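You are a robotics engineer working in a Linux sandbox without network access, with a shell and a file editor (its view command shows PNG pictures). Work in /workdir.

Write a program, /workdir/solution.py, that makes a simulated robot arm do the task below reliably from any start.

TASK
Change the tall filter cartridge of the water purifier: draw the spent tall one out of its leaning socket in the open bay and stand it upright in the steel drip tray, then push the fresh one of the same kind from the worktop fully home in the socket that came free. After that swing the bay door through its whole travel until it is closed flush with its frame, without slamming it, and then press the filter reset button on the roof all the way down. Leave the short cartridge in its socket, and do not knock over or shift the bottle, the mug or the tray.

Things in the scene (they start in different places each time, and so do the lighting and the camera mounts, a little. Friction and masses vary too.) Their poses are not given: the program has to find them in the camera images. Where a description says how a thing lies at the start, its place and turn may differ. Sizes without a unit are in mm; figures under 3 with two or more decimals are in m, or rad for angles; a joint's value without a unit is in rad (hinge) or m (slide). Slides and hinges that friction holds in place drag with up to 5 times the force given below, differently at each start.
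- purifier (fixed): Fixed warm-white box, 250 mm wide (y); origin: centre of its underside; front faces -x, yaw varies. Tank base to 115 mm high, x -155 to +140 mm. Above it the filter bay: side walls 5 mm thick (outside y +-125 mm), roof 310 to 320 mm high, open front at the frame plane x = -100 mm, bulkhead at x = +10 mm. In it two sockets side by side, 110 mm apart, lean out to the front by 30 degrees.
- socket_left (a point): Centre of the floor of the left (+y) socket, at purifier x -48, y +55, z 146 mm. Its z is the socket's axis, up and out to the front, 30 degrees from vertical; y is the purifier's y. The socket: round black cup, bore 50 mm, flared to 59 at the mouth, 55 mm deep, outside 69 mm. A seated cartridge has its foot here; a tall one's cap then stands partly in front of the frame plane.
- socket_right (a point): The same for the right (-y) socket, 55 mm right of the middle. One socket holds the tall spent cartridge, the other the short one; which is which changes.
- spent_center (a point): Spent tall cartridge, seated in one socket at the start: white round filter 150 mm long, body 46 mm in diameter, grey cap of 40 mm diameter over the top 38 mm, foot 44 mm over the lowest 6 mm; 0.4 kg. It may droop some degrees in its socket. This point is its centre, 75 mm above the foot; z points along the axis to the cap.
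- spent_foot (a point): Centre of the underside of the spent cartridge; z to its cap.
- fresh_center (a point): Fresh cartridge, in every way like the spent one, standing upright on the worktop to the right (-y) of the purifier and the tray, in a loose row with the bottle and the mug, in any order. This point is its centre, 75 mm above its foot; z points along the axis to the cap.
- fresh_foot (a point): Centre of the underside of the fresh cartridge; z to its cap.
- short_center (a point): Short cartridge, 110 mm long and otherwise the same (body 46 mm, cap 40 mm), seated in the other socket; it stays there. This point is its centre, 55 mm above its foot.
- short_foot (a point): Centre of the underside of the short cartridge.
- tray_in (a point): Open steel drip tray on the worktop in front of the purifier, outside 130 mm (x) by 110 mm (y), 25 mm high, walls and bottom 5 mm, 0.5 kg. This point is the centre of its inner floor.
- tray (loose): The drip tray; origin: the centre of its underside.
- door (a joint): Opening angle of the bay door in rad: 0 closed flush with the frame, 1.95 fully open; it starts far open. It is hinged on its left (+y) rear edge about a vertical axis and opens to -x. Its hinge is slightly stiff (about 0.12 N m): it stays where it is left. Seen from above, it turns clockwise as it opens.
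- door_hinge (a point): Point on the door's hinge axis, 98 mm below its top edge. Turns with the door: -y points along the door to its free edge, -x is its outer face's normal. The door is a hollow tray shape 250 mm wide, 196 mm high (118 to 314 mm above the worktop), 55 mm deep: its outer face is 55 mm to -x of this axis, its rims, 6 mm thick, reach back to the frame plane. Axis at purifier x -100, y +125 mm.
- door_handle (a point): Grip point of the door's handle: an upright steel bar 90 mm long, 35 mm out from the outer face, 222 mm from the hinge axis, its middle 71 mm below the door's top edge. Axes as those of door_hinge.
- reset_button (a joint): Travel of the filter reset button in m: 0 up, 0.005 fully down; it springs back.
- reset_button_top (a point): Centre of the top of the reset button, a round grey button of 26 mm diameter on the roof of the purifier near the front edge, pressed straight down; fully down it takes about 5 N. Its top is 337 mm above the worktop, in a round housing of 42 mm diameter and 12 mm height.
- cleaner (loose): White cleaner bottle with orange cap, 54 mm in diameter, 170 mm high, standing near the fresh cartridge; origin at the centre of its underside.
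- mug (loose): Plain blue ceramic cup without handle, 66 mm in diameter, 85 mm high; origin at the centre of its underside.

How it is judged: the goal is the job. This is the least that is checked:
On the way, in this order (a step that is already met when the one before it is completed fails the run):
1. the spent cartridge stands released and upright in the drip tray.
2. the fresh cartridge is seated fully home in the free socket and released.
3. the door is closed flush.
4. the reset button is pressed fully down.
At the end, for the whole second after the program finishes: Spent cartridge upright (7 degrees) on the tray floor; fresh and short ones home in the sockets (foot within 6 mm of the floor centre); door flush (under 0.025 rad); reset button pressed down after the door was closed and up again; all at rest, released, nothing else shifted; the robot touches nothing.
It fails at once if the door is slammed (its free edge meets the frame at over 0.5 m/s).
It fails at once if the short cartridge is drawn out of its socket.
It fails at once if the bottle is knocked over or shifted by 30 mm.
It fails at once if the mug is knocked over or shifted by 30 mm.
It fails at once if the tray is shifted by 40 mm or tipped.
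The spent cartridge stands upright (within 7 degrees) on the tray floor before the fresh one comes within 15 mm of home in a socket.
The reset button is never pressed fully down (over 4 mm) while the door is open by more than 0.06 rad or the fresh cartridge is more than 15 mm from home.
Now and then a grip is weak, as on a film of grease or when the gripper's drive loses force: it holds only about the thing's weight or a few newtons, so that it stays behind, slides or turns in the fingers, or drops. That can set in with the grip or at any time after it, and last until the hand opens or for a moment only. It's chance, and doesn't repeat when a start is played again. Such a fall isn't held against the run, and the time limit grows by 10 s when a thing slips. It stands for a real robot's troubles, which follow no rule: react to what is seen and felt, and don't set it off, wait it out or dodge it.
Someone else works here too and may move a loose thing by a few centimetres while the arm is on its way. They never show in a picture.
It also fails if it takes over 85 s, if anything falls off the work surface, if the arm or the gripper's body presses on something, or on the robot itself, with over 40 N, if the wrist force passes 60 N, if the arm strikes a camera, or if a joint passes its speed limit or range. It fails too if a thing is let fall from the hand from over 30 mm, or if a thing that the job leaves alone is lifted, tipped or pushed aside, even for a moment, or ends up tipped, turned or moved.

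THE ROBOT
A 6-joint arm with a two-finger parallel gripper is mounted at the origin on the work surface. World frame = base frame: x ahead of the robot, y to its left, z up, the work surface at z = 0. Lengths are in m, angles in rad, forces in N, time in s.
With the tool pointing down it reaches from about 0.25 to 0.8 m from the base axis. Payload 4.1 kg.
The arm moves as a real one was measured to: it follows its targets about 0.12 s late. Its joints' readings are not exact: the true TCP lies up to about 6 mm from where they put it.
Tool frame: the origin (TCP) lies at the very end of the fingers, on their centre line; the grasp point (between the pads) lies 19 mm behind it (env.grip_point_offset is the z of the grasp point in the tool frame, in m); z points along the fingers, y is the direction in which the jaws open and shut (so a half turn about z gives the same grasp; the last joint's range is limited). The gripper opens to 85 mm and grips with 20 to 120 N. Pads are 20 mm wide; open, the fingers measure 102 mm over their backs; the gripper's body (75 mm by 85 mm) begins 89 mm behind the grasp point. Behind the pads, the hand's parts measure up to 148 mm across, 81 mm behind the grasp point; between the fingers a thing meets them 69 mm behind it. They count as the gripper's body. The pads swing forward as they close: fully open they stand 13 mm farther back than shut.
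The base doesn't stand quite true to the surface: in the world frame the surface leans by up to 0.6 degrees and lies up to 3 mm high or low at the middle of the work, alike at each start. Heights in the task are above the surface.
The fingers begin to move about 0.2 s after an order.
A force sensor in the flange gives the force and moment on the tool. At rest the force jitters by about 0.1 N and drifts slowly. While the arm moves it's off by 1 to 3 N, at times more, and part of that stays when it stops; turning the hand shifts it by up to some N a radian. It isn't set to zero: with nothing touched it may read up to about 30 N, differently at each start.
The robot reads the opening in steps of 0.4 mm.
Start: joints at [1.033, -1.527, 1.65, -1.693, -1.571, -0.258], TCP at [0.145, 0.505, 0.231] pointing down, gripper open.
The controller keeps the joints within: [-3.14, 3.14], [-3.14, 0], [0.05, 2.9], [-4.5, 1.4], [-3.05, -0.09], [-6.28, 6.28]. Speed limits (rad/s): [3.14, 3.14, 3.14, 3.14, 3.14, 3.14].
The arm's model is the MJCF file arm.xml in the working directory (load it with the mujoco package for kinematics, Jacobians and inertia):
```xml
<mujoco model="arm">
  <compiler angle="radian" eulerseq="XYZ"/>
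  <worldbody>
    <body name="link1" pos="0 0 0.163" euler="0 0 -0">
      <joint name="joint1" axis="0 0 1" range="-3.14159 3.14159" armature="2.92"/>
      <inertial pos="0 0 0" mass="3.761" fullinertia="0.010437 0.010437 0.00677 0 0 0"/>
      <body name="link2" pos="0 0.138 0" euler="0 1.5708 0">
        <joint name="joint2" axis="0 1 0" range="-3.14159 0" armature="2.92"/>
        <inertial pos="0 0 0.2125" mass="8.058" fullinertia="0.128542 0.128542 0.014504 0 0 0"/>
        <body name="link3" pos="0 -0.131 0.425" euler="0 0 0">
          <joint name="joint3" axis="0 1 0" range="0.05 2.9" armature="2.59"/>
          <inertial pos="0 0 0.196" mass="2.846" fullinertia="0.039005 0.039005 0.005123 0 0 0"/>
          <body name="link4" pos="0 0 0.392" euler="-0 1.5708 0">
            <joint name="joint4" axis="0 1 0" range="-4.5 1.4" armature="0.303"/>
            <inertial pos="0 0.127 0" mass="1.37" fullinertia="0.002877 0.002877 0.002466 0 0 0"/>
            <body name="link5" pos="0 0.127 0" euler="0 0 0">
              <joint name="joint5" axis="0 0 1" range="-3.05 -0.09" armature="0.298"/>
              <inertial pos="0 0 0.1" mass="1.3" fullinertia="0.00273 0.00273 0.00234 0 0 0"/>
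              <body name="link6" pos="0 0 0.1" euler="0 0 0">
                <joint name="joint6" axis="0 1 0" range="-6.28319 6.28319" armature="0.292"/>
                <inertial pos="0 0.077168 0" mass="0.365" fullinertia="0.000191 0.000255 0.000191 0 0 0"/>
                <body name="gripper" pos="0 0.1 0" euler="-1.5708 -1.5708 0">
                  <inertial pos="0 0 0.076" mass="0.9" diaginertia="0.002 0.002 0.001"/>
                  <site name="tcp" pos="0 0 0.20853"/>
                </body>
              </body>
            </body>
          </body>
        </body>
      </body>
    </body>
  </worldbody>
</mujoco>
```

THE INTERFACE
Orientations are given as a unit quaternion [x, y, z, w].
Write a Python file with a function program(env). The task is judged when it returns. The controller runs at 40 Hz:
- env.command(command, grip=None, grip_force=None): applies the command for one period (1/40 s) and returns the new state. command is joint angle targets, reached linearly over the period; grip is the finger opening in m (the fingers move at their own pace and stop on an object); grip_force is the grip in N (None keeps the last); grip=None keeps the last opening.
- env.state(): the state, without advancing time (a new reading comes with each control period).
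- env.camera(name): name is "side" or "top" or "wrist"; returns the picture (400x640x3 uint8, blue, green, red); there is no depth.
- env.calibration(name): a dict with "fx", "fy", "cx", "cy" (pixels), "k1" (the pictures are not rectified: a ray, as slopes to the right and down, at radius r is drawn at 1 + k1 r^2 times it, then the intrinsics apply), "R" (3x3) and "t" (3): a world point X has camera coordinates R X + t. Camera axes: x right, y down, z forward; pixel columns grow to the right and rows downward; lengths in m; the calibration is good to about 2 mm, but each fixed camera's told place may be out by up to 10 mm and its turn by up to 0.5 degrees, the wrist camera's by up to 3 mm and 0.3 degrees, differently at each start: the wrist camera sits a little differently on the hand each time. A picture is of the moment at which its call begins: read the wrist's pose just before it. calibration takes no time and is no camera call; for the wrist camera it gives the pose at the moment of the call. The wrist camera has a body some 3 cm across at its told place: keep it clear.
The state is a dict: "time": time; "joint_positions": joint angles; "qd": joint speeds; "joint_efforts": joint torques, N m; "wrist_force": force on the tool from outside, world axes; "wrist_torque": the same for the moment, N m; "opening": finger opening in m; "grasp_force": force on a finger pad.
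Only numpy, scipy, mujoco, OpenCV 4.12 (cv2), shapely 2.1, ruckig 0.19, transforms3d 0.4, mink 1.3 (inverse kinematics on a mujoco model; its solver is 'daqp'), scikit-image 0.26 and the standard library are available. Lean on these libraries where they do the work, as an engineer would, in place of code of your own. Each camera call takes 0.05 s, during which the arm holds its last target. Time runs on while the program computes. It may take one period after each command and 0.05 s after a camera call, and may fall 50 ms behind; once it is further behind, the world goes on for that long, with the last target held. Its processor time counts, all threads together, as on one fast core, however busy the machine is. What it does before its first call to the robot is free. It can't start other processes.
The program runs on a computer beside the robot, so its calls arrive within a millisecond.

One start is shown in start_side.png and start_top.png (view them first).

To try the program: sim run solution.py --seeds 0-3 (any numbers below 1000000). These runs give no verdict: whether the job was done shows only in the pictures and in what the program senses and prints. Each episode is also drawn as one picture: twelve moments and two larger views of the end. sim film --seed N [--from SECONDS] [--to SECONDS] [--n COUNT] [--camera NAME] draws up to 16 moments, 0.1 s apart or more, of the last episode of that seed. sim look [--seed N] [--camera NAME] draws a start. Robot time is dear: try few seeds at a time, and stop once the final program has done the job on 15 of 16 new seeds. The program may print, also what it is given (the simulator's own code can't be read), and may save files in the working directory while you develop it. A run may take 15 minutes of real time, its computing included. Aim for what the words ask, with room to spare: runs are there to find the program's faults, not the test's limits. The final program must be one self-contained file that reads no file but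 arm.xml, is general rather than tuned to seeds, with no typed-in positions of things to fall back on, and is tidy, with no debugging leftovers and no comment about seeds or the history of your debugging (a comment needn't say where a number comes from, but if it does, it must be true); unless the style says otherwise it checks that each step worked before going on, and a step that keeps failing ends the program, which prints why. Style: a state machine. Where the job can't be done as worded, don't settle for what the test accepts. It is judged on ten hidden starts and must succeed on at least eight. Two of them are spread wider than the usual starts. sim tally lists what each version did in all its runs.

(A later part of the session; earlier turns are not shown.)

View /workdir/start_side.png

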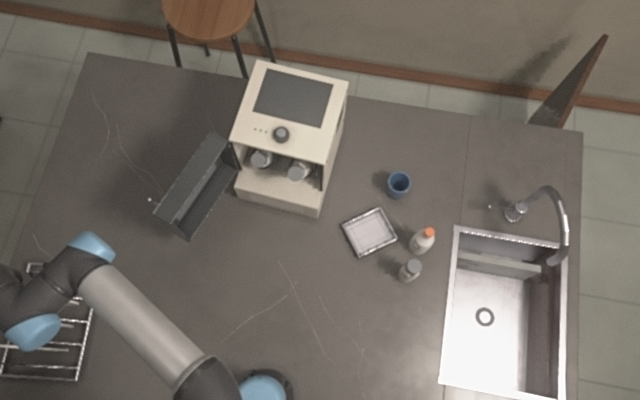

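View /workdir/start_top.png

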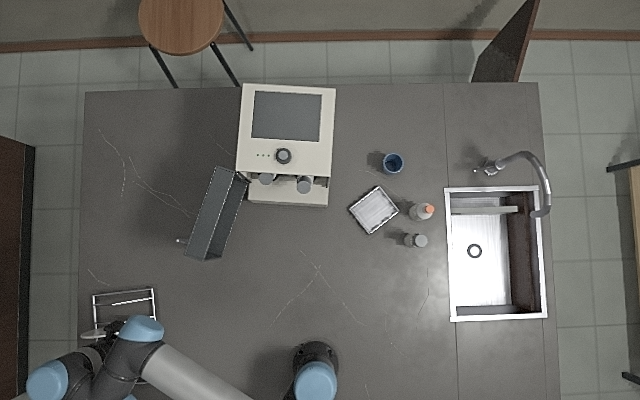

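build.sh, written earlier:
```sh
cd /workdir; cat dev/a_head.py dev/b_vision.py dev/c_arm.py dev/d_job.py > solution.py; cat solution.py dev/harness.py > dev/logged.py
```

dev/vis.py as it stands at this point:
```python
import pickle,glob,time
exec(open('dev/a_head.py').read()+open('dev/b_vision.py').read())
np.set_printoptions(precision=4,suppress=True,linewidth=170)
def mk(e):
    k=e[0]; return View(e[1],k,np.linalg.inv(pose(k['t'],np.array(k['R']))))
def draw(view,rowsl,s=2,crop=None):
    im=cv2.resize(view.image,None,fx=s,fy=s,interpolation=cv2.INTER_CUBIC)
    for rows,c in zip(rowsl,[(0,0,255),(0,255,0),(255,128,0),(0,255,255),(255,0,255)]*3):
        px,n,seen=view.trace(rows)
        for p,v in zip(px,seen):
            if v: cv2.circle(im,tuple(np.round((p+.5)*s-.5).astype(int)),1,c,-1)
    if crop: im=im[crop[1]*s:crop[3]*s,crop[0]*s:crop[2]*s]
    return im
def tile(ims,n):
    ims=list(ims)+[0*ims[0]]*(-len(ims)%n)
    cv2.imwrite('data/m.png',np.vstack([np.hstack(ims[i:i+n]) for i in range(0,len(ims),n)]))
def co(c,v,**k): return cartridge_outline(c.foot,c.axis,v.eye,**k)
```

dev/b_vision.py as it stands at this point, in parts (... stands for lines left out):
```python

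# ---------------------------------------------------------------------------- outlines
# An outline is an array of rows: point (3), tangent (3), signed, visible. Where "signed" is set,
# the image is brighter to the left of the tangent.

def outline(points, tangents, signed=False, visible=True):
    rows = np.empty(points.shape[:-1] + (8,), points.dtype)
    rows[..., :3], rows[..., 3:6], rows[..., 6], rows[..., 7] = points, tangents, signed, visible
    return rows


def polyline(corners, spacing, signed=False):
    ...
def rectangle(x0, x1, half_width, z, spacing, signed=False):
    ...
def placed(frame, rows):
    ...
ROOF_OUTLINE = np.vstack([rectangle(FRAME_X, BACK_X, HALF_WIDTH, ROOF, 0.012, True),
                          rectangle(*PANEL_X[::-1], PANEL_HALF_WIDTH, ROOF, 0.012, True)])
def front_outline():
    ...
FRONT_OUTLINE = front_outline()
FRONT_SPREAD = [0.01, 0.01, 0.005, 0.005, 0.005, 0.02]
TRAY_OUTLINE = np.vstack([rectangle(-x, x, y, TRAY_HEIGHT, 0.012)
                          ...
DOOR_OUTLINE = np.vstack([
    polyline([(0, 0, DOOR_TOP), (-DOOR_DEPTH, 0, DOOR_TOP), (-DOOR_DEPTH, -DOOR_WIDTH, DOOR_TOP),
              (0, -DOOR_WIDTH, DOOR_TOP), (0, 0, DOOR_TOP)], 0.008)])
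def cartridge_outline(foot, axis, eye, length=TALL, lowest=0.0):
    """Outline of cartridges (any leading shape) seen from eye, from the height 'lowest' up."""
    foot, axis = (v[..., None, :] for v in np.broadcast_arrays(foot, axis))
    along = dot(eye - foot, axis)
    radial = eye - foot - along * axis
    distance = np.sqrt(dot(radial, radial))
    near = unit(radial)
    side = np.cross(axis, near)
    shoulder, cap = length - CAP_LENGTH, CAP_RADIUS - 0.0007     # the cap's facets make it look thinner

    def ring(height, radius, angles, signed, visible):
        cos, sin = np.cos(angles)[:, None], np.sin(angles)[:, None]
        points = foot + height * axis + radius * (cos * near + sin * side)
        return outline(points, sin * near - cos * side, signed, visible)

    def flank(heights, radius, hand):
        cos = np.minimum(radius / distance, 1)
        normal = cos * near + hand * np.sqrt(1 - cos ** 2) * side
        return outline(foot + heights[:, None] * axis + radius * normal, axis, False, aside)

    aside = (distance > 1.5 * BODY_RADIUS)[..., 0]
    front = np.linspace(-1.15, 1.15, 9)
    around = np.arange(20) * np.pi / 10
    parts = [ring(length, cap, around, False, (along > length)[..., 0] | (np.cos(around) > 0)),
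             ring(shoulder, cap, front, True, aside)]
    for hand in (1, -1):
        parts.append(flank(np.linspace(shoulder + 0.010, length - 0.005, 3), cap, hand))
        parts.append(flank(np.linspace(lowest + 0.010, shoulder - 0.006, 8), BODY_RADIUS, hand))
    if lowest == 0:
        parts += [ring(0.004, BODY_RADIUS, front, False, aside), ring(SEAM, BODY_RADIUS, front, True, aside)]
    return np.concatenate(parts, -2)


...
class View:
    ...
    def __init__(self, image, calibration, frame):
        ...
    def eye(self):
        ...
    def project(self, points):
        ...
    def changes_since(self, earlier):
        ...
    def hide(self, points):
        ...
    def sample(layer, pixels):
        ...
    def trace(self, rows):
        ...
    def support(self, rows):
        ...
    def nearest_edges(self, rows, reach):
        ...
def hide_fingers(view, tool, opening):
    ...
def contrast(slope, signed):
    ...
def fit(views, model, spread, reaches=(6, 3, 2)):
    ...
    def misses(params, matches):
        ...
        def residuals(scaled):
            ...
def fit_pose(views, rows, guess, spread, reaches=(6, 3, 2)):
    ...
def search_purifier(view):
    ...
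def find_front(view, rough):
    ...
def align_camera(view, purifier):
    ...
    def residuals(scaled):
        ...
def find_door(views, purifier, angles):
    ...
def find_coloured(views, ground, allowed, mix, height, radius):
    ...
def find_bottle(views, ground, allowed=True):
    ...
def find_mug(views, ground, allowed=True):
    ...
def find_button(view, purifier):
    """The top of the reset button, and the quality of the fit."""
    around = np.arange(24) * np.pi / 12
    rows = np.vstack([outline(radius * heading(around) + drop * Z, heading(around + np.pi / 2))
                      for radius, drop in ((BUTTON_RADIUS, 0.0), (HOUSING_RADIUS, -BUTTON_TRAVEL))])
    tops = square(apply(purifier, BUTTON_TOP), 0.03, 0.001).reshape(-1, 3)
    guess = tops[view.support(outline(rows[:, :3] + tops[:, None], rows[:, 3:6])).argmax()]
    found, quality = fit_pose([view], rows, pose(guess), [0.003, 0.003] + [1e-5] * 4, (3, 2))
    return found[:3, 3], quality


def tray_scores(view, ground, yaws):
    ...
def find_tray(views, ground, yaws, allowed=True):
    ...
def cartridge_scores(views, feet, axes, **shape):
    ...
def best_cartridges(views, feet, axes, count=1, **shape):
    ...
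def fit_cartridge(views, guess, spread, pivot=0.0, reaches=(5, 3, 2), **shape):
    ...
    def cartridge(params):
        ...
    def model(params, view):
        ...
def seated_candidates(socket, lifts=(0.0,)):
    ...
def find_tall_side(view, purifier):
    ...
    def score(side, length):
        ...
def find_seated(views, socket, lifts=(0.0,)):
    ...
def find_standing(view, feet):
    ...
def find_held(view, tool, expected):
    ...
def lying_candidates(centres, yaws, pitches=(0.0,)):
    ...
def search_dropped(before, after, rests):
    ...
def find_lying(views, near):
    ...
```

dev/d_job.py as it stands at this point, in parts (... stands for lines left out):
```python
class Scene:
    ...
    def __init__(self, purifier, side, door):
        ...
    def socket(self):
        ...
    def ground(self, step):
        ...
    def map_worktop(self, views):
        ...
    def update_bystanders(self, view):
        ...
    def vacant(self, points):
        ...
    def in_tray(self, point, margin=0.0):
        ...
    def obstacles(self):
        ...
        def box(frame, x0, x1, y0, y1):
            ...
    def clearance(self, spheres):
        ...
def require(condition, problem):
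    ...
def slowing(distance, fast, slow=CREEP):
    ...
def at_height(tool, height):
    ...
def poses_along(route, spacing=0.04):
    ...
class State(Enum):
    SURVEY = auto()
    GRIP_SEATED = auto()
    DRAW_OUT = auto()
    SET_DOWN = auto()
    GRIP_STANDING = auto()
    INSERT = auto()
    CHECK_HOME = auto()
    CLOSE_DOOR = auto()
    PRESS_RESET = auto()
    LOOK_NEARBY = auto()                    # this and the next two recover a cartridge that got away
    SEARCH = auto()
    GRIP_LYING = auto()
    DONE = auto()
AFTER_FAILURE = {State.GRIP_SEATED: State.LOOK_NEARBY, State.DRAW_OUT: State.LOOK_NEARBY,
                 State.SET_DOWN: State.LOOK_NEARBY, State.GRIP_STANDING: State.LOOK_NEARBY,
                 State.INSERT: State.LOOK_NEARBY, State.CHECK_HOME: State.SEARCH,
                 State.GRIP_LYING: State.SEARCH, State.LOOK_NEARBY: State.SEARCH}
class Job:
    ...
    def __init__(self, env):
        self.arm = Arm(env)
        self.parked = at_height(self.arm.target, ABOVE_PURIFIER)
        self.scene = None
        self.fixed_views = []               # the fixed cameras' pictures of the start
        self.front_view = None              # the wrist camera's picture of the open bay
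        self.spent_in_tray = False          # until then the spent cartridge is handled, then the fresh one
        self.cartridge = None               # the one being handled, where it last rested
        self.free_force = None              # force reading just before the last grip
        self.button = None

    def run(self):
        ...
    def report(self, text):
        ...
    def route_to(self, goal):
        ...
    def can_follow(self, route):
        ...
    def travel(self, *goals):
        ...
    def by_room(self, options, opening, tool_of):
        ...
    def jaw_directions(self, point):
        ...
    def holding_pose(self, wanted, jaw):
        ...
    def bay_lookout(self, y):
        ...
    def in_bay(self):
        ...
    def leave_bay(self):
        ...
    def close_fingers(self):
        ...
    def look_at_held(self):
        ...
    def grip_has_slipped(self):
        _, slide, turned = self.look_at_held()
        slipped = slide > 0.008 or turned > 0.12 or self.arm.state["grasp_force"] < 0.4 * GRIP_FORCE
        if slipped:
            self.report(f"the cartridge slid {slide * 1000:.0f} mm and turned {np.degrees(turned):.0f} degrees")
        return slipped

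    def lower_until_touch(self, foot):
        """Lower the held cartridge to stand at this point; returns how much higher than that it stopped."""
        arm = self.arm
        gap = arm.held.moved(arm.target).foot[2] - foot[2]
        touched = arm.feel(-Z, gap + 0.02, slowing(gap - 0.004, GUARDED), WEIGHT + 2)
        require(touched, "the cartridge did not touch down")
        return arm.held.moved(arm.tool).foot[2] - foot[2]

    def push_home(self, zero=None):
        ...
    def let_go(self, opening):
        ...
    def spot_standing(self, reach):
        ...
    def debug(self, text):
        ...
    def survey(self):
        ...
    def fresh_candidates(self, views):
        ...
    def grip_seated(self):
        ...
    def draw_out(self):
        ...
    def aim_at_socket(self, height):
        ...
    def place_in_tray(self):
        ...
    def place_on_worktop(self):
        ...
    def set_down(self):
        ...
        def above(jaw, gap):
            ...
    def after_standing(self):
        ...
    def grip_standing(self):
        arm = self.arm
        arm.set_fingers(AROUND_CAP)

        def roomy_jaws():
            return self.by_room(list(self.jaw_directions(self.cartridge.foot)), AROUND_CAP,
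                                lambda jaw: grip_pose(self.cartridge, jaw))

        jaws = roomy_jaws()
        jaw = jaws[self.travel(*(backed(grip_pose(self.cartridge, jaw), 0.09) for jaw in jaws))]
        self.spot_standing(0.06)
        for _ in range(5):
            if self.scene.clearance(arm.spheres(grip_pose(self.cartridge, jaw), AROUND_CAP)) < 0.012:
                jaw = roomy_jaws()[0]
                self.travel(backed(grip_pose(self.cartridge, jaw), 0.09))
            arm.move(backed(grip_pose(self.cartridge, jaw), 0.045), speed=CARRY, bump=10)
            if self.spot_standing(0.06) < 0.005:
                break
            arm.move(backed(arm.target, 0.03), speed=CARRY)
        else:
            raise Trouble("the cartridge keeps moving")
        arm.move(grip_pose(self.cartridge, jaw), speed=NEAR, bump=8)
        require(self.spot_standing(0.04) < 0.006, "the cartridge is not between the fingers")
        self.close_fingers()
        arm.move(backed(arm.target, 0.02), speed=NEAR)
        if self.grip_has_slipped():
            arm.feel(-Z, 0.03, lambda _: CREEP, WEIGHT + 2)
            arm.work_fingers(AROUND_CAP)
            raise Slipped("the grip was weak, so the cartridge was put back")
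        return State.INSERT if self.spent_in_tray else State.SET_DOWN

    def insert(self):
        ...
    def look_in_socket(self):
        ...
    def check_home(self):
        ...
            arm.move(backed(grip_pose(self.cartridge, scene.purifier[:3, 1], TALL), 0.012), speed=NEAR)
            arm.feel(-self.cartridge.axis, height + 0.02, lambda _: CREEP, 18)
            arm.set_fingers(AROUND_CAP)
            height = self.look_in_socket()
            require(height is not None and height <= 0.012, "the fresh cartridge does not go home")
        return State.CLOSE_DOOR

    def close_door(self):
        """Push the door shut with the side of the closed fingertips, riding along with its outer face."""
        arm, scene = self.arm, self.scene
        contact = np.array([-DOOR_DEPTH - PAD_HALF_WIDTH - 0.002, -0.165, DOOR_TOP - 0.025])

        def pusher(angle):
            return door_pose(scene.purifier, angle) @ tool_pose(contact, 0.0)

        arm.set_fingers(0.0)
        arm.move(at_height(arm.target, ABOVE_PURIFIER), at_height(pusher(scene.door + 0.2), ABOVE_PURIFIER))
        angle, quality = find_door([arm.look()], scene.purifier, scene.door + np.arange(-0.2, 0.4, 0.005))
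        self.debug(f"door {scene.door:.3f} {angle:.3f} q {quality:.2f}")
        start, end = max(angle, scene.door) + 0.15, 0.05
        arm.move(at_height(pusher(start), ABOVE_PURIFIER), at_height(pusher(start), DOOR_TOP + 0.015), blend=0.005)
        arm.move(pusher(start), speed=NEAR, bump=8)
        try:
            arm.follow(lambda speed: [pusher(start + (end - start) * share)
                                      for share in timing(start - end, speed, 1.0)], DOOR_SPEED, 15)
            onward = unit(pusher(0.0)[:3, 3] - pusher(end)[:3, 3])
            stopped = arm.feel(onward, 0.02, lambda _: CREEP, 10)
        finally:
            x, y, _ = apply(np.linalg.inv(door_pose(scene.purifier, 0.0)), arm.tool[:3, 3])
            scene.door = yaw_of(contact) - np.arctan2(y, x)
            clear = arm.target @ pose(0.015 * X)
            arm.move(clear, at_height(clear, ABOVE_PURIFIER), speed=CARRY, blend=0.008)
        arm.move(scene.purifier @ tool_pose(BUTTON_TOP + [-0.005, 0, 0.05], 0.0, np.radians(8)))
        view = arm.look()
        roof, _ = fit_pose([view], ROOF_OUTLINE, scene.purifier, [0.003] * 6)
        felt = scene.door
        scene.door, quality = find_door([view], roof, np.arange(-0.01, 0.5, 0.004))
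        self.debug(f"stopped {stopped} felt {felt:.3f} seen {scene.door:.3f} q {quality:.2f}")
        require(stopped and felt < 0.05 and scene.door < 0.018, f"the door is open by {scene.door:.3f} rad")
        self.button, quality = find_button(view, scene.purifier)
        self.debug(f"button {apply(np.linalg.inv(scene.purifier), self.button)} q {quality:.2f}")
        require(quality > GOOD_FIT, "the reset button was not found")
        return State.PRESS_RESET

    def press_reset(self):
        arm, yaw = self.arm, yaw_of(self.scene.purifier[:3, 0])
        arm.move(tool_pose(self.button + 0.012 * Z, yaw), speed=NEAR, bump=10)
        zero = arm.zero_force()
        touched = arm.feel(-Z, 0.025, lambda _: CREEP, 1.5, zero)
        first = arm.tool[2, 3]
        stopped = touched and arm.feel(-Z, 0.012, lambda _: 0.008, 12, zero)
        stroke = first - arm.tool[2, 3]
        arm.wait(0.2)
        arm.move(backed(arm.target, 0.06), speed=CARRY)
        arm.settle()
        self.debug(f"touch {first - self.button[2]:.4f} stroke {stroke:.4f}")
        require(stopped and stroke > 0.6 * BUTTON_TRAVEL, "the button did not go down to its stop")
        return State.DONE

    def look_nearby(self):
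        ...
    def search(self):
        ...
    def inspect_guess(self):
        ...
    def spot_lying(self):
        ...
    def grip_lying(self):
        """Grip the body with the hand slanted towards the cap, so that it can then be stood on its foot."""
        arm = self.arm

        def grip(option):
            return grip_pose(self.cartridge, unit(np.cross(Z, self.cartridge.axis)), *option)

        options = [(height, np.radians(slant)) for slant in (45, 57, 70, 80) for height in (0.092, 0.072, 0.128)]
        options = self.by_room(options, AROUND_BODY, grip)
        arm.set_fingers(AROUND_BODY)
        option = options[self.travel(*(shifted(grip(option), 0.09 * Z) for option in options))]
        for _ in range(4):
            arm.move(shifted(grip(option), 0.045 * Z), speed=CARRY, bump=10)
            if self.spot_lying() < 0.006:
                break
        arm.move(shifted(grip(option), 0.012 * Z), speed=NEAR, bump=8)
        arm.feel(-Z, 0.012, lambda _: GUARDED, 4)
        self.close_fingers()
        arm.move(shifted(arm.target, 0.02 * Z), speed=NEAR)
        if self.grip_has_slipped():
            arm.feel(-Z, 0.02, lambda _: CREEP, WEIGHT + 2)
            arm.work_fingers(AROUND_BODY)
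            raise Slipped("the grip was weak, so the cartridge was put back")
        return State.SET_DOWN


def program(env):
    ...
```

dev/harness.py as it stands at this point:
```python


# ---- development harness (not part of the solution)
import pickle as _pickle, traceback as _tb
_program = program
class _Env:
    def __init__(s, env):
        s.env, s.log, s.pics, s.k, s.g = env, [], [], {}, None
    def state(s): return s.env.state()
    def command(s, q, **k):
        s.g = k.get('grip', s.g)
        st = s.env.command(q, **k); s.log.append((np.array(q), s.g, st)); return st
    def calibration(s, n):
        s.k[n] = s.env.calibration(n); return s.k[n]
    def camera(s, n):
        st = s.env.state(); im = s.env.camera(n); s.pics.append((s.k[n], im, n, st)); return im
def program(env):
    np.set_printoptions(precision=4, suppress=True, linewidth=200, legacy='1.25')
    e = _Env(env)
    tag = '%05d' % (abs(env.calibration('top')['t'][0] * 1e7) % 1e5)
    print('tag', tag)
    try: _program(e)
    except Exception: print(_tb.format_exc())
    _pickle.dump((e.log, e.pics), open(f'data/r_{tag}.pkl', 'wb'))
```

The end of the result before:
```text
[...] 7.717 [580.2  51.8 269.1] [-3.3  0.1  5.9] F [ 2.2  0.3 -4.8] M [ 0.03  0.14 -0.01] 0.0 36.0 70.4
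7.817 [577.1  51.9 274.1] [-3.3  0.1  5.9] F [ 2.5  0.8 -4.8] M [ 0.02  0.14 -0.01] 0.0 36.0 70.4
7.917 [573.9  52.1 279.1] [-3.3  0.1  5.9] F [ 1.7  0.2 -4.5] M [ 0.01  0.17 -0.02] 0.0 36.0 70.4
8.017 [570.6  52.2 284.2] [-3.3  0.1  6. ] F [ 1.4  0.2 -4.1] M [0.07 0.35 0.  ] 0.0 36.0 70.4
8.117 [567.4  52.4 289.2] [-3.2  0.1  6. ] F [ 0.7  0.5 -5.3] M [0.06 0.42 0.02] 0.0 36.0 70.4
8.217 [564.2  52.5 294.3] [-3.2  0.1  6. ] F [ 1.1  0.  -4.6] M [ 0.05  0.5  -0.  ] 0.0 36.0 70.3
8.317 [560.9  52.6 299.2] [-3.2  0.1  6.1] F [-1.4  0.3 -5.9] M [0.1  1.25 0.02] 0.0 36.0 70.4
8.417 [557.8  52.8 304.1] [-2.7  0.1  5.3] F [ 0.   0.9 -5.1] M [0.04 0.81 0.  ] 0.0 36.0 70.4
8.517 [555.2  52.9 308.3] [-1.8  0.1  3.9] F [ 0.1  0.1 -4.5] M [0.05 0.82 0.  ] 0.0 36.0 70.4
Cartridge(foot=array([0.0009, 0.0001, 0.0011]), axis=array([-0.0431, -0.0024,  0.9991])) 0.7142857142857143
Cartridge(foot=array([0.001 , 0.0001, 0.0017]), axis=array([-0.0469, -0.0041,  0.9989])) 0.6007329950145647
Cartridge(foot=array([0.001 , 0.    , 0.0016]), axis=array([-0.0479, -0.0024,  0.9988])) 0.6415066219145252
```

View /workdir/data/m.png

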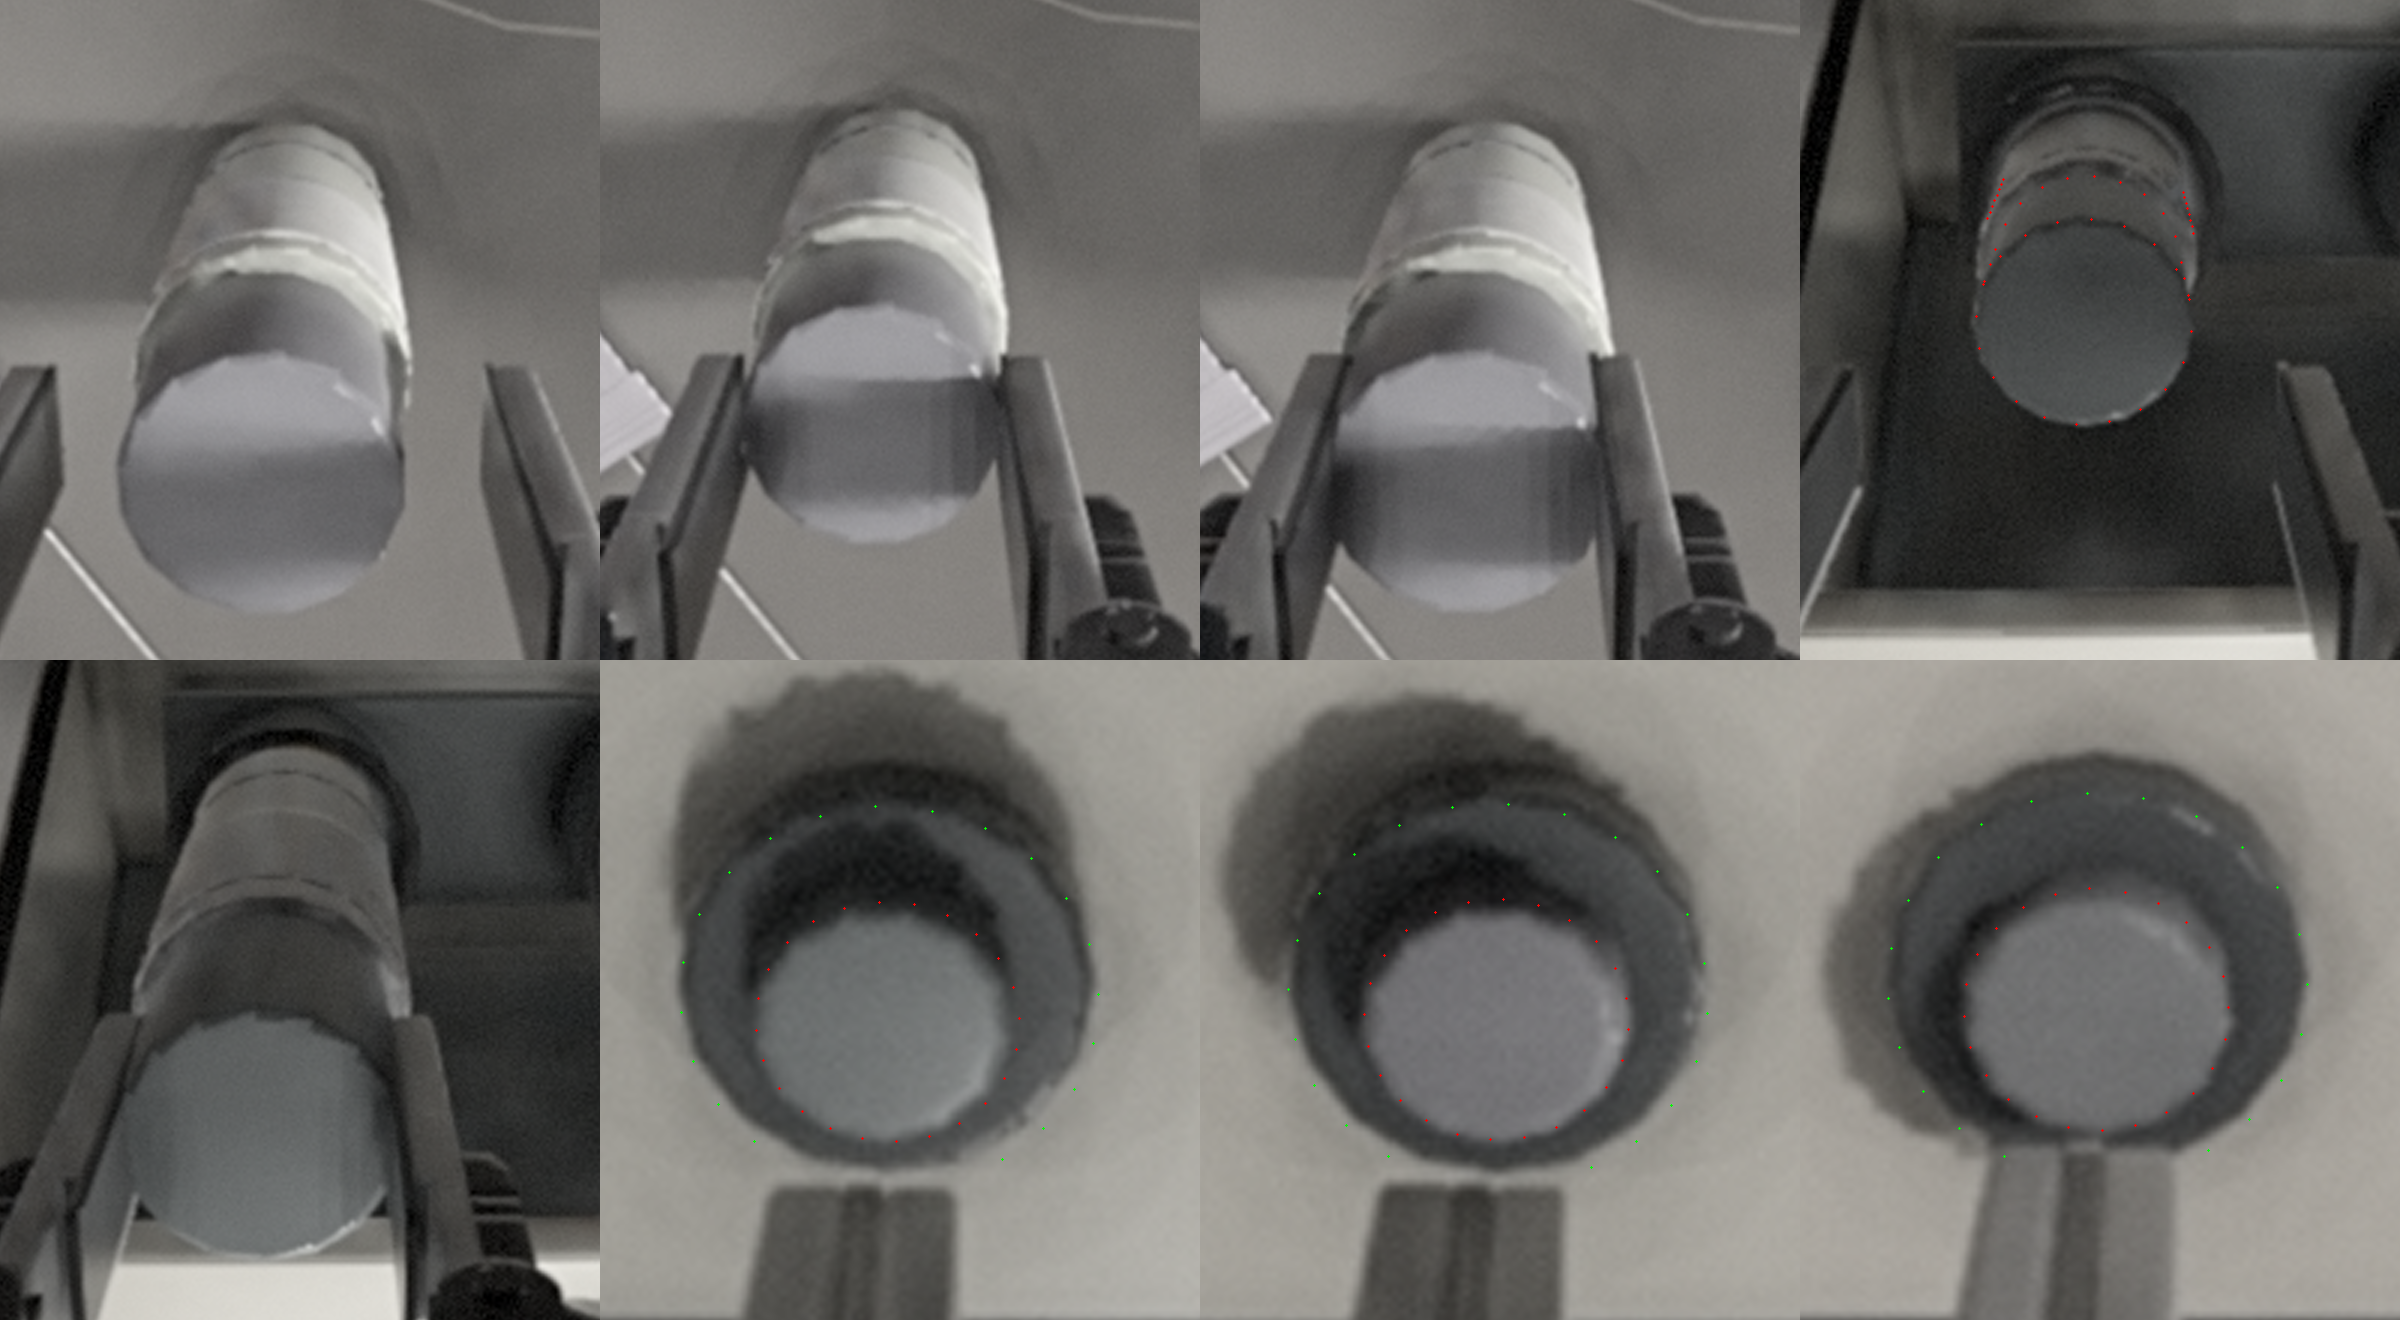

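```bash
cd /workdir; python - <<'E'
s=open('dev/b_vision.py').read()
s=s.replace("outline(radius * heading(around) + drop * Z,","outline((radius - FACETS) * heading(around) + drop * Z,")
s=s.replace("CAP_RADIUS - 0.0007     # the cap's facets make it look thinner","CAP_RADIUS - FACETS")
s=s.replace('''# ---------------------------------------------------------------------------- outlines
''','''# ---------------------------------------------------------------------------- outlines
''').replace('''def outline(points''','''FACETS = 0.0007                         # faceted round parts look this much smaller in radius


def outline(points''',1)
open('dev/b_vision.py','w').write(s)
s=open('dev/d_job.py').read()
s=s.replace('''        arm.move(scene.purifier @ tool_pose(BUTTON_TOP + [-0.005, 0, 0.05], 0.0, np.radians(8)))
        view = arm.look()
''','''        view = self.look_at_roof()
''')
a=s.index("        self.button, quality = find_button"); b=s.index("        return State.PRESS_RESET")
s=s[:a]+s[b:]
s=s.replace('''        arm.move(tool_pose(self.button + 0.012 * Z, yaw), speed=NEAR, bump=10)
''','''        button, quality = find_button(self.look_at_roof(), self.scene.purifier)
        self.debug(f"button {apply(np.linalg.inv(self.scene.purifier), button)} q {quality:.2f}")
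        require(quality > 0.3, "the reset button was not found")
        arm.move(tool_pose(button + 0.03 * Z, yaw), speed=CARRY)
        arm.move(tool_pose(button + 0.011 * Z, yaw), speed=NEAR, bump=10)
''').replace("self.button[2]","button[2]").replace("        self.button = None\n","")
s=s.replace('''    def close_door(self):''','''    def look_at_roof(self):
        self.arm.move(self.scene.purifier @ tool_pose(BUTTON_TOP + [0.0, 0.0, 0.055], 0.0, np.radians(8)))
        return self.arm.look()

    def close_door(self):''')
s=s.replace('''        arm.move(backed(arm.target, 0.02), speed=NEAR)
        if self.grip_has_slipped():
            arm.feel(-Z, 0.03, lambda _: CREEP, WEIGHT + 2)
            arm.work_fingers(AROUND_CAP)
            raise Slipped("the grip was weak, so the cartridge was put back")
''','''        self.lift_off(AROUND_CAP)
''').replace('''        arm.move(shifted(arm.target, 0.02 * Z), speed=NEAR)
        if self.grip_has_slipped():
            arm.feel(-Z, 0.02, lambda _: CREEP, WEIGHT + 2)
            arm.work_fingers(AROUND_BODY)
            raise Slipped("the grip was weak, so the cartridge was put back")
''','''        self.lift_off(AROUND_BODY)
''').replace('''    def lower_until_touch(''','''    def lift_off(self, opening):
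        """Lift the cartridge a little and see that it comes along; if not, put it back and open to 'opening'."""
        arm = self.arm
        arm.move(shifted(arm.target, 0.02 * Z), speed=NEAR)
        if self.grip_has_slipped():
            gap = arm.held.moved(arm.target).at(TALL / 2)[2] - self.cartridge.at(TALL / 2)[2]
            arm.feel(-Z, gap + 0.003, lambda _: GUARDED, WEIGHT + 2)
            arm.work_fingers(opening)
            raise Slipped("the grip was weak, so the cartridge was put back")

    def lower_until_touch(''')
open('dev/d_job.py','w').write(s)
s=open('dev/harness.py').read()
s=s.replace('''        st = s.env.command(q, **k);''','''        if s.log:
            last = s.log[-1][2]; on = last['grasp_force'] > 40 and last['opening'] > 0.025
            if on and s.g == 0 and not s.on: s.n += 1; s.t0 = last['time']; s.on = True
            if s.g != 0: s.on = False
            if s.inj and s.n == s.inj[0]:
                t = last['time'] - s.t0 - s.inj[1]
                if t >= s.inj[3]: k = dict(k, grip=s.g); s.inj = None
                elif t >= 0:
                    if not s.said: print('%5.1f s  ** injected' % last['time'], s.inj); s.said = True
                    k = dict(k, grip=s.inj[2])
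        st = s.env.command(q, **k);''').replace("    print('tag', tag)","    print('tag', tag); e.inj = INJECT.get(tag); e.n = 0; e.on = e.said = False")
s=s.replace("_program = program","_program = program\nINJECT = {}")
open('dev/harness.py','w').write(s)
E
cat > dev/inj.sh <<'E'
cd /workdir; sh dev/build.sh; (cat dev/logged.py; echo "INJECT.update($1)") > dev/injected.py; sim run dev/injected.py --seeds $2 | sed 's/Cartridge(foot=array//g; s/axis=array//g'
E
sh dev/inj.sh "{'77971':(1,2.8,.05,.25),'81355':(2,2.0,.05,.25),'98045':(1,4.5,.05,.25)}" 0,2,5
```

```text
seed 0: ran (56.83 s, 17.5 s of it while the program computed)
  peaks (forces smoothed over 0.04 s; joint_speed as a share of its limit): {'wrist_N': 8.73, 'joint_speed': 0.63}
  printed:
    tag 77971
      0.0 s  SURVEY
      3.6 s        purifier [0.7073 0.0407 0.0006] q 0.83 side -1 0.76 door 1.59 0.91 tray [ 0.4488 -0.2543] fresh [ 0.4393 -0.4073  0.0006]
      3.6 s  GRIP_SEATED
      5.4 s        seated ([0.0009, 0.0002, 0.001 ]), ([-0.0451, -0.0015,  0.999 ])) q 0.71
      7.3 s        opening 0.0360 force 70.6
      7.3 s  DRAW_OUT
      9.0 s        held ([0.0026, 0.0004, 0.1174]), ([-0.0088, -0.0006, -1.    ])) q 0.67 slide -0.0001
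      9.0 s  SET_DOWN
     10.1 s  ** injected (1, 2.8, 0.05, 0.25)
     11.0 s  SET_DOWN failed: the cartridge slipped out of the fingers
     11.0 s  LOOK_NEARBY
     11.8 s        standing [ 0.3867 -0.2105  0.0006] q 0.33 s 0.24
     11.8 s  LOOK_NEARBY failed: no upright cartridge is seen there
     11.8 s  SEARCH
     14.8 s        guesses [([0.4227, 0.0107, 0.0236]), ([-1.,  0.,  0.])), ([0.3837, 0.0047, 0.0006]), ([0., 0., 1.])), ([0.3167, 0.1326, 0.0236]), ([ 0.1736, -0.9848,  0.    ]))]
     19.3 s        lying ([0.4217, 0.0064, 0.02  ]), ([-0.9984,  0.0431,  0.0364])) q 0.61 s 0.70
     19.3 s  GRIP_LYING
     19.7 s  GRIP_LYING failed: there is no clear way to [0.355 0.009 0.107]
     19.7 s  SEARCH
     25.7 s        guesses [([0.4227, 0.0107, 0.0236]), ([-1.,  0.,  0.])), ([0.3837, 0.0047, 0.0006]), ([0., 0., 1.])), ([0.3167, 0.1326, 0.0236]), ([ 0.1736, -0.9848,  0.    ]))]
     30.1 s        lying ([0.4221, 0.0063, 0.0192]), ([-0.9981,  0.0518,  0.0339])) q 0.69 s 0.67
     30.1 s  GRIP_LYING
     30.6 s  GRIP_LYING failed: there is no clear way to [0.356 0.01  0.106]
     30.6 s  SEARCH
     36.8 s        guesses [([0.4227, 0.0107, 0.0236]), ([-1.,  0.,  0.])), ([0.3837, 0.0047, 0.0006]), ([0., 0., 1.])), ([0.3167, 0.1326, 0.0236]), ([ 0.1736, -0.9848,  0.    ]))]
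     41.3 s        lying ([0.422 , 0.0065, 0.0192]), ([-0.9982,  0.0494,  0.0341])) q 0.70 s 0.68
     41.3 s  GRIP_LYING
     41.7 s  GRIP_LYING failed: there is no clear way to [0.356 0.01  0.106]
     41.7 s  SEARCH
     47.8 s        guesses [([0.4227, 0.0107, 0.0236]), ([-1.,  0.,  0.])), ([0.3837, 0.0047, 0.0006]), ([0., 0., 1.])), ([0.3167, 0.1326, 0.0236]), ([ 0.1736, -0.9848,  0.    ]))]
     52.2 s        lying ([0.422 , 0.0063, 0.0192]), ([-0.9981,  0.051 ,  0.0341])) q 0.69 s 0.68
     52.2 s  GRIP_LYING
     52.6 s  GRIP_LYING failed: there is no clear way to [0.356 0.01  0.106]
     52.6 s  Giving up: GRIP_LYING failed 4 times, last because there is no clear way to [0.356 0.01  0.106].
seed 2: stopped at 37.66 s: the arm or the gripper's body pressed on something with over 40 N (arm wrist1 on purifier_c4) (37.66 s, 4.1 s of it while the program computed)
  peaks (forces smoothed over 0.04 s; joint_speed as a share of its limit): {'wrist_N': 8.54, 'joint_speed': 0.62}; upsets: ['fresh was moved 19 mm at 18.1 s']
  printed:
    tag 81355
      0.0 s  SURVEY
      3.6 s        purifier [ 0.6963  0.0454 -0.0001] q 0.79 side 1 0.74 door 1.64 0.94 tray [ 0.4171 -0.1036] fresh [ 0.4763 -0.3866 -0.0001]
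      3.6 s  GRIP_SEATED
      5.5 s        seated ([ 0.0024, -0.0003,  0.0033]), ([-0.123 ,  0.0079,  0.9924])) q 0.61
      7.4 s        opening 0.0360 force 70.3
      7.4 s  DRAW_OUT
      9.0 s        held ([0.0001, 0.0003, 0.1176]), ([ 0.0016,  0.0018, -1.    ])) q 0.82 slide 0.0001
      9.0 s  SET_DOWN
     11.8 s        held ([-0.0006,  0.0004,  0.1178]), ([ 0.0057,  0.005 , -1.    ])) q 0.75 slide 0.0002
     11.8 s        tray [ 0.414  -0.1053  0.0014] q 0.84
     12.9 s        held ([-0.001 ,  0.0003,  0.118 ]), ([ 0.0075,  0.0058, -1.    ])) q 0.84 slide 0.0002
     12.9 s        tray [ 0.4179 -0.1027  0.0005] q 0.79
     14.8 s        touch 0.0027
     16.2 s        standing [ 0.414  -0.1051  0.008 ] q 0.68 s 0.51
     16.2 s  GRIP_STANDING
     17.6 s        standing [ 0.471 -0.385  0.003] q 0.75 s 0.65
     18.5 s        standing [ 0.4874 -0.3945  0.0027] q 0.78 s 0.65
     19.7 s        standing [ 0.4874 -0.3944  0.0027] q 0.78 s 0.69
     20.8 s        standing [ 0.4874 -0.3947  0.0023] q 0.67 s 0.64
     21.5 s        opening 0.0360 force 70.9
     22.1 s        held ([-0.    ,  0.0005,  0.118 ]), ([-0.0002,  0.0001, -1.    ])) q 0.81 slide -0.0000
     22.1 s  INSERT
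     23.4 s  ** injected (2, 2.0, 0.05, 0.25)
     24.3 s  INSERT failed: the cartridge slipped out of the fingers
     24.3 s  LOOK_NEARBY
     25.1 s        standing [ 0.4422 -0.0688  0.0081] q 0.39 s 0.24
     25.1 s  LOOK_NEARBY failed: no upright cartridge is seen there
     25.1 s  SEARCH
     28.0 s        guesses [([ 0.5965, -0.2359,  0.0262]), ([0.766 , 0.6428, 0.    ])), ([ 0.3477, -0.1191,  0.0262]), ([0.6428, 0.766 , 0.    ])), ([ 0.5939, -0.1997,  0.0032]), ([0., 0., 1.]))]
     32.8 s        lying ([ 0.5908, -0.2279,  0.0244]), ([ 0.8223,  0.5677, -0.0404])) q 0.66 s 0.67
     32.8 s  GRIP_LYING
     35.7 s        lying ([ 0.5905, -0.2258,  0.0203]), ([0.8158, 0.5783, 0.0021])) q 0.60 s 0.61
seed 5: ran (63.33 s, 12.53 s of it while the program computed)
  peaks (forces smoothed over 0.04 s; joint_speed as a share of its limit): {'wrist_N': 11.28, 'joint_speed': 0.69}
  printed:
    tag 98045
      0.0 s  SURVEY
      3.6 s        purifier [ 0.7123  0.093  -0.0038] q 0.87 side 1 0.76 door 1.66 0.95 tray [ 0.4873 -0.1904] fresh [ 0.6043 -0.335  -0.0038]
      3.6 s  GRIP_SEATED
      5.5 s        seated ([0.0013, 0.    , 0.0018]), ([-0.0642,  0.0004,  0.9979])) q 0.59
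      7.4 s        opening 0.0364 force 70.3
      7.4 s  DRAW_OUT
      9.0 s        held ([0.0023, 0.    , 0.1173]), ([-0.01  ,  0.0011, -0.9999])) q 0.63 slide -0.0002
      9.0 s  SET_DOWN
     11.8 s  ** injected (1, 4.5, 0.05, 0.25)
     12.2 s        held ([ 0.0103, -0.0006,  0.1532]), ([-0.011 ,  0.004 , -0.9999])) q 0.37 slide 0.0362
     12.2 s        tray [ 0.4853 -0.1872 -0.0055] q 0.53
     12.8 s  SET_DOWN failed: the cartridge slipped out of the fingers
     12.8 s  LOOK_NEARBY
     14.0 s        standing [ 0.4607 -0.1517  0.0012] q 0.31 s 0.32
     14.0 s  LOOK_NEARBY failed: no upright cartridge is seen there
     14.0 s  SEARCH
     17.2 s        guesses [([ 0.5699, -0.2915,  0.0192]), ([-0.5  , -0.866,  0.   ])), ([ 0.468 , -0.5229,  0.0192]), ([-0.342 ,  0.9397,  0.    ])), ([ 0.5624, -0.3204, -0.0038]), ([0., 0., 1.]))]
     21.9 s        lying ([ 0.5745, -0.2965,  0.0169]), ([-0.5494, -0.8355,  0.0096])) q 0.73 s 0.72
     21.9 s  GRIP_LYING
     25.1 s        lying ([ 0.574 , -0.2991,  0.0154]), ([-0.5645, -0.8254, -0.0056])) q 0.64 s 0.54
     27.6 s        opening 0.0417 force 71.5
     28.3 s        held ([ 0.0681, -0.0003,  0.0165]), ([-0.9398,  0.0007, -0.3418])) q 0.58 slide 0.0001
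     28.3 s  SET_DOWN
     33.0 s        held ([ 0.0684, -0.0004,  0.0158]), ([-0.9396,  0.0017, -0.3422])) q 0.58 slide -0.0001
     33.0 s        tray [ 0.4837 -0.1947 -0.0051] q 0.39
     34.2 s        held ([ 0.0685, -0.    ,  0.0154]), ([-0.9395,  0.0011, -0.3424])) q 0.61 slide -0.0001
     34.2 s        tray [ 0.4914 -0.1912 -0.0063] q 0.45
     35.9 s        touch 0.0069
     37.4 s        standing [ 0.4829 -0.1905  0.0038] q 0.67 s 0.63
     37.4 s  GRIP_STANDING
     37.4 s  GRIP_STANDING failed: there is no clear way to [ 0.604 -0.335  0.208]
     37.4 s  LOOK_NEARBY
     43.5 s        standing [ 0.469  -0.1056  0.0004] q 0.42 s 0.28
     43.5 s  LOOK_NEARBY failed: no upright cartridge is seen there
     43.5 s  SEARCH
     48.0 s        guesses [([ 0.4434, -0.5263,  0.0236]), ([-0.1736,  0.9848,  0.    ])), ([ 0.4527, -0.166 ,  0.0236]), ([ 0.342 , -0.9397,  0.    ])), ([0.6104, 0.1416, 0.1156]), ([0., 0., 1.]))]
     52.8 s        lying ([ 0.4254, -0.4073,  0.0232]), ([ 0.2669, -0.9637,  0.0103])) q 0.35 s 0.30
     52.8 s  no lying cartridge is seen there
     54.7 s        lying ([ 0.4969, -0.2796,  0.0333]), ([-0.4644,  0.8784,  0.1131])) q 0.52 s 0.43
     54.7 s  GRIP_LYING
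     58.8 s        lying ([ 0.4999, -0.2783,  0.0441]), ([-0.4656,  0.8782, -0.1096])) q 0.44 s 0.40
     60.0 s        lying ([ 0.5187, -0.2573,  0.0628]), ([-0.4518,  0.8607, -0.2345])) q 0.42 s 0.36
     61.2 s        lying ([ 0.4322, -0.1298,  0.0318]), ([ 0.5917, -0.7694,  0.2405])) q 0.39 s 0.35
     61.2 s  GRIP_LYING failed: no lying cartridge is seen there
     61.2 s  SEARCH
     61.6 s  SEARCH failed: there is no clear way to [0.145 0.505 0.375]
     61.6 s  SEARCH
     61.7 s  SEARCH failed: there is no clear way to [0.145 0.505 0.375]
     61.7 s  SEARCH
     61.8 s  SEARCH failed: there is no clear way to [0.145 0.505 0.375]
     61.8 s  SEARCH
     61.9 s  SEARCH failed: there is no clear way to [0.145 0.505 0.375]
     61.9 s  Giving up: SEARCH failed 4 times, last because there is no clear way to [0.145 0.505 0.375].
seed 0 drawn, picture: /workdir/pics/film_39_0.png
seed 2 drawn, picture: /workdir/pics/film_39_2.png
seed 5 drawn, picture: /workdir/pics/film_39_5.png
3 run
```

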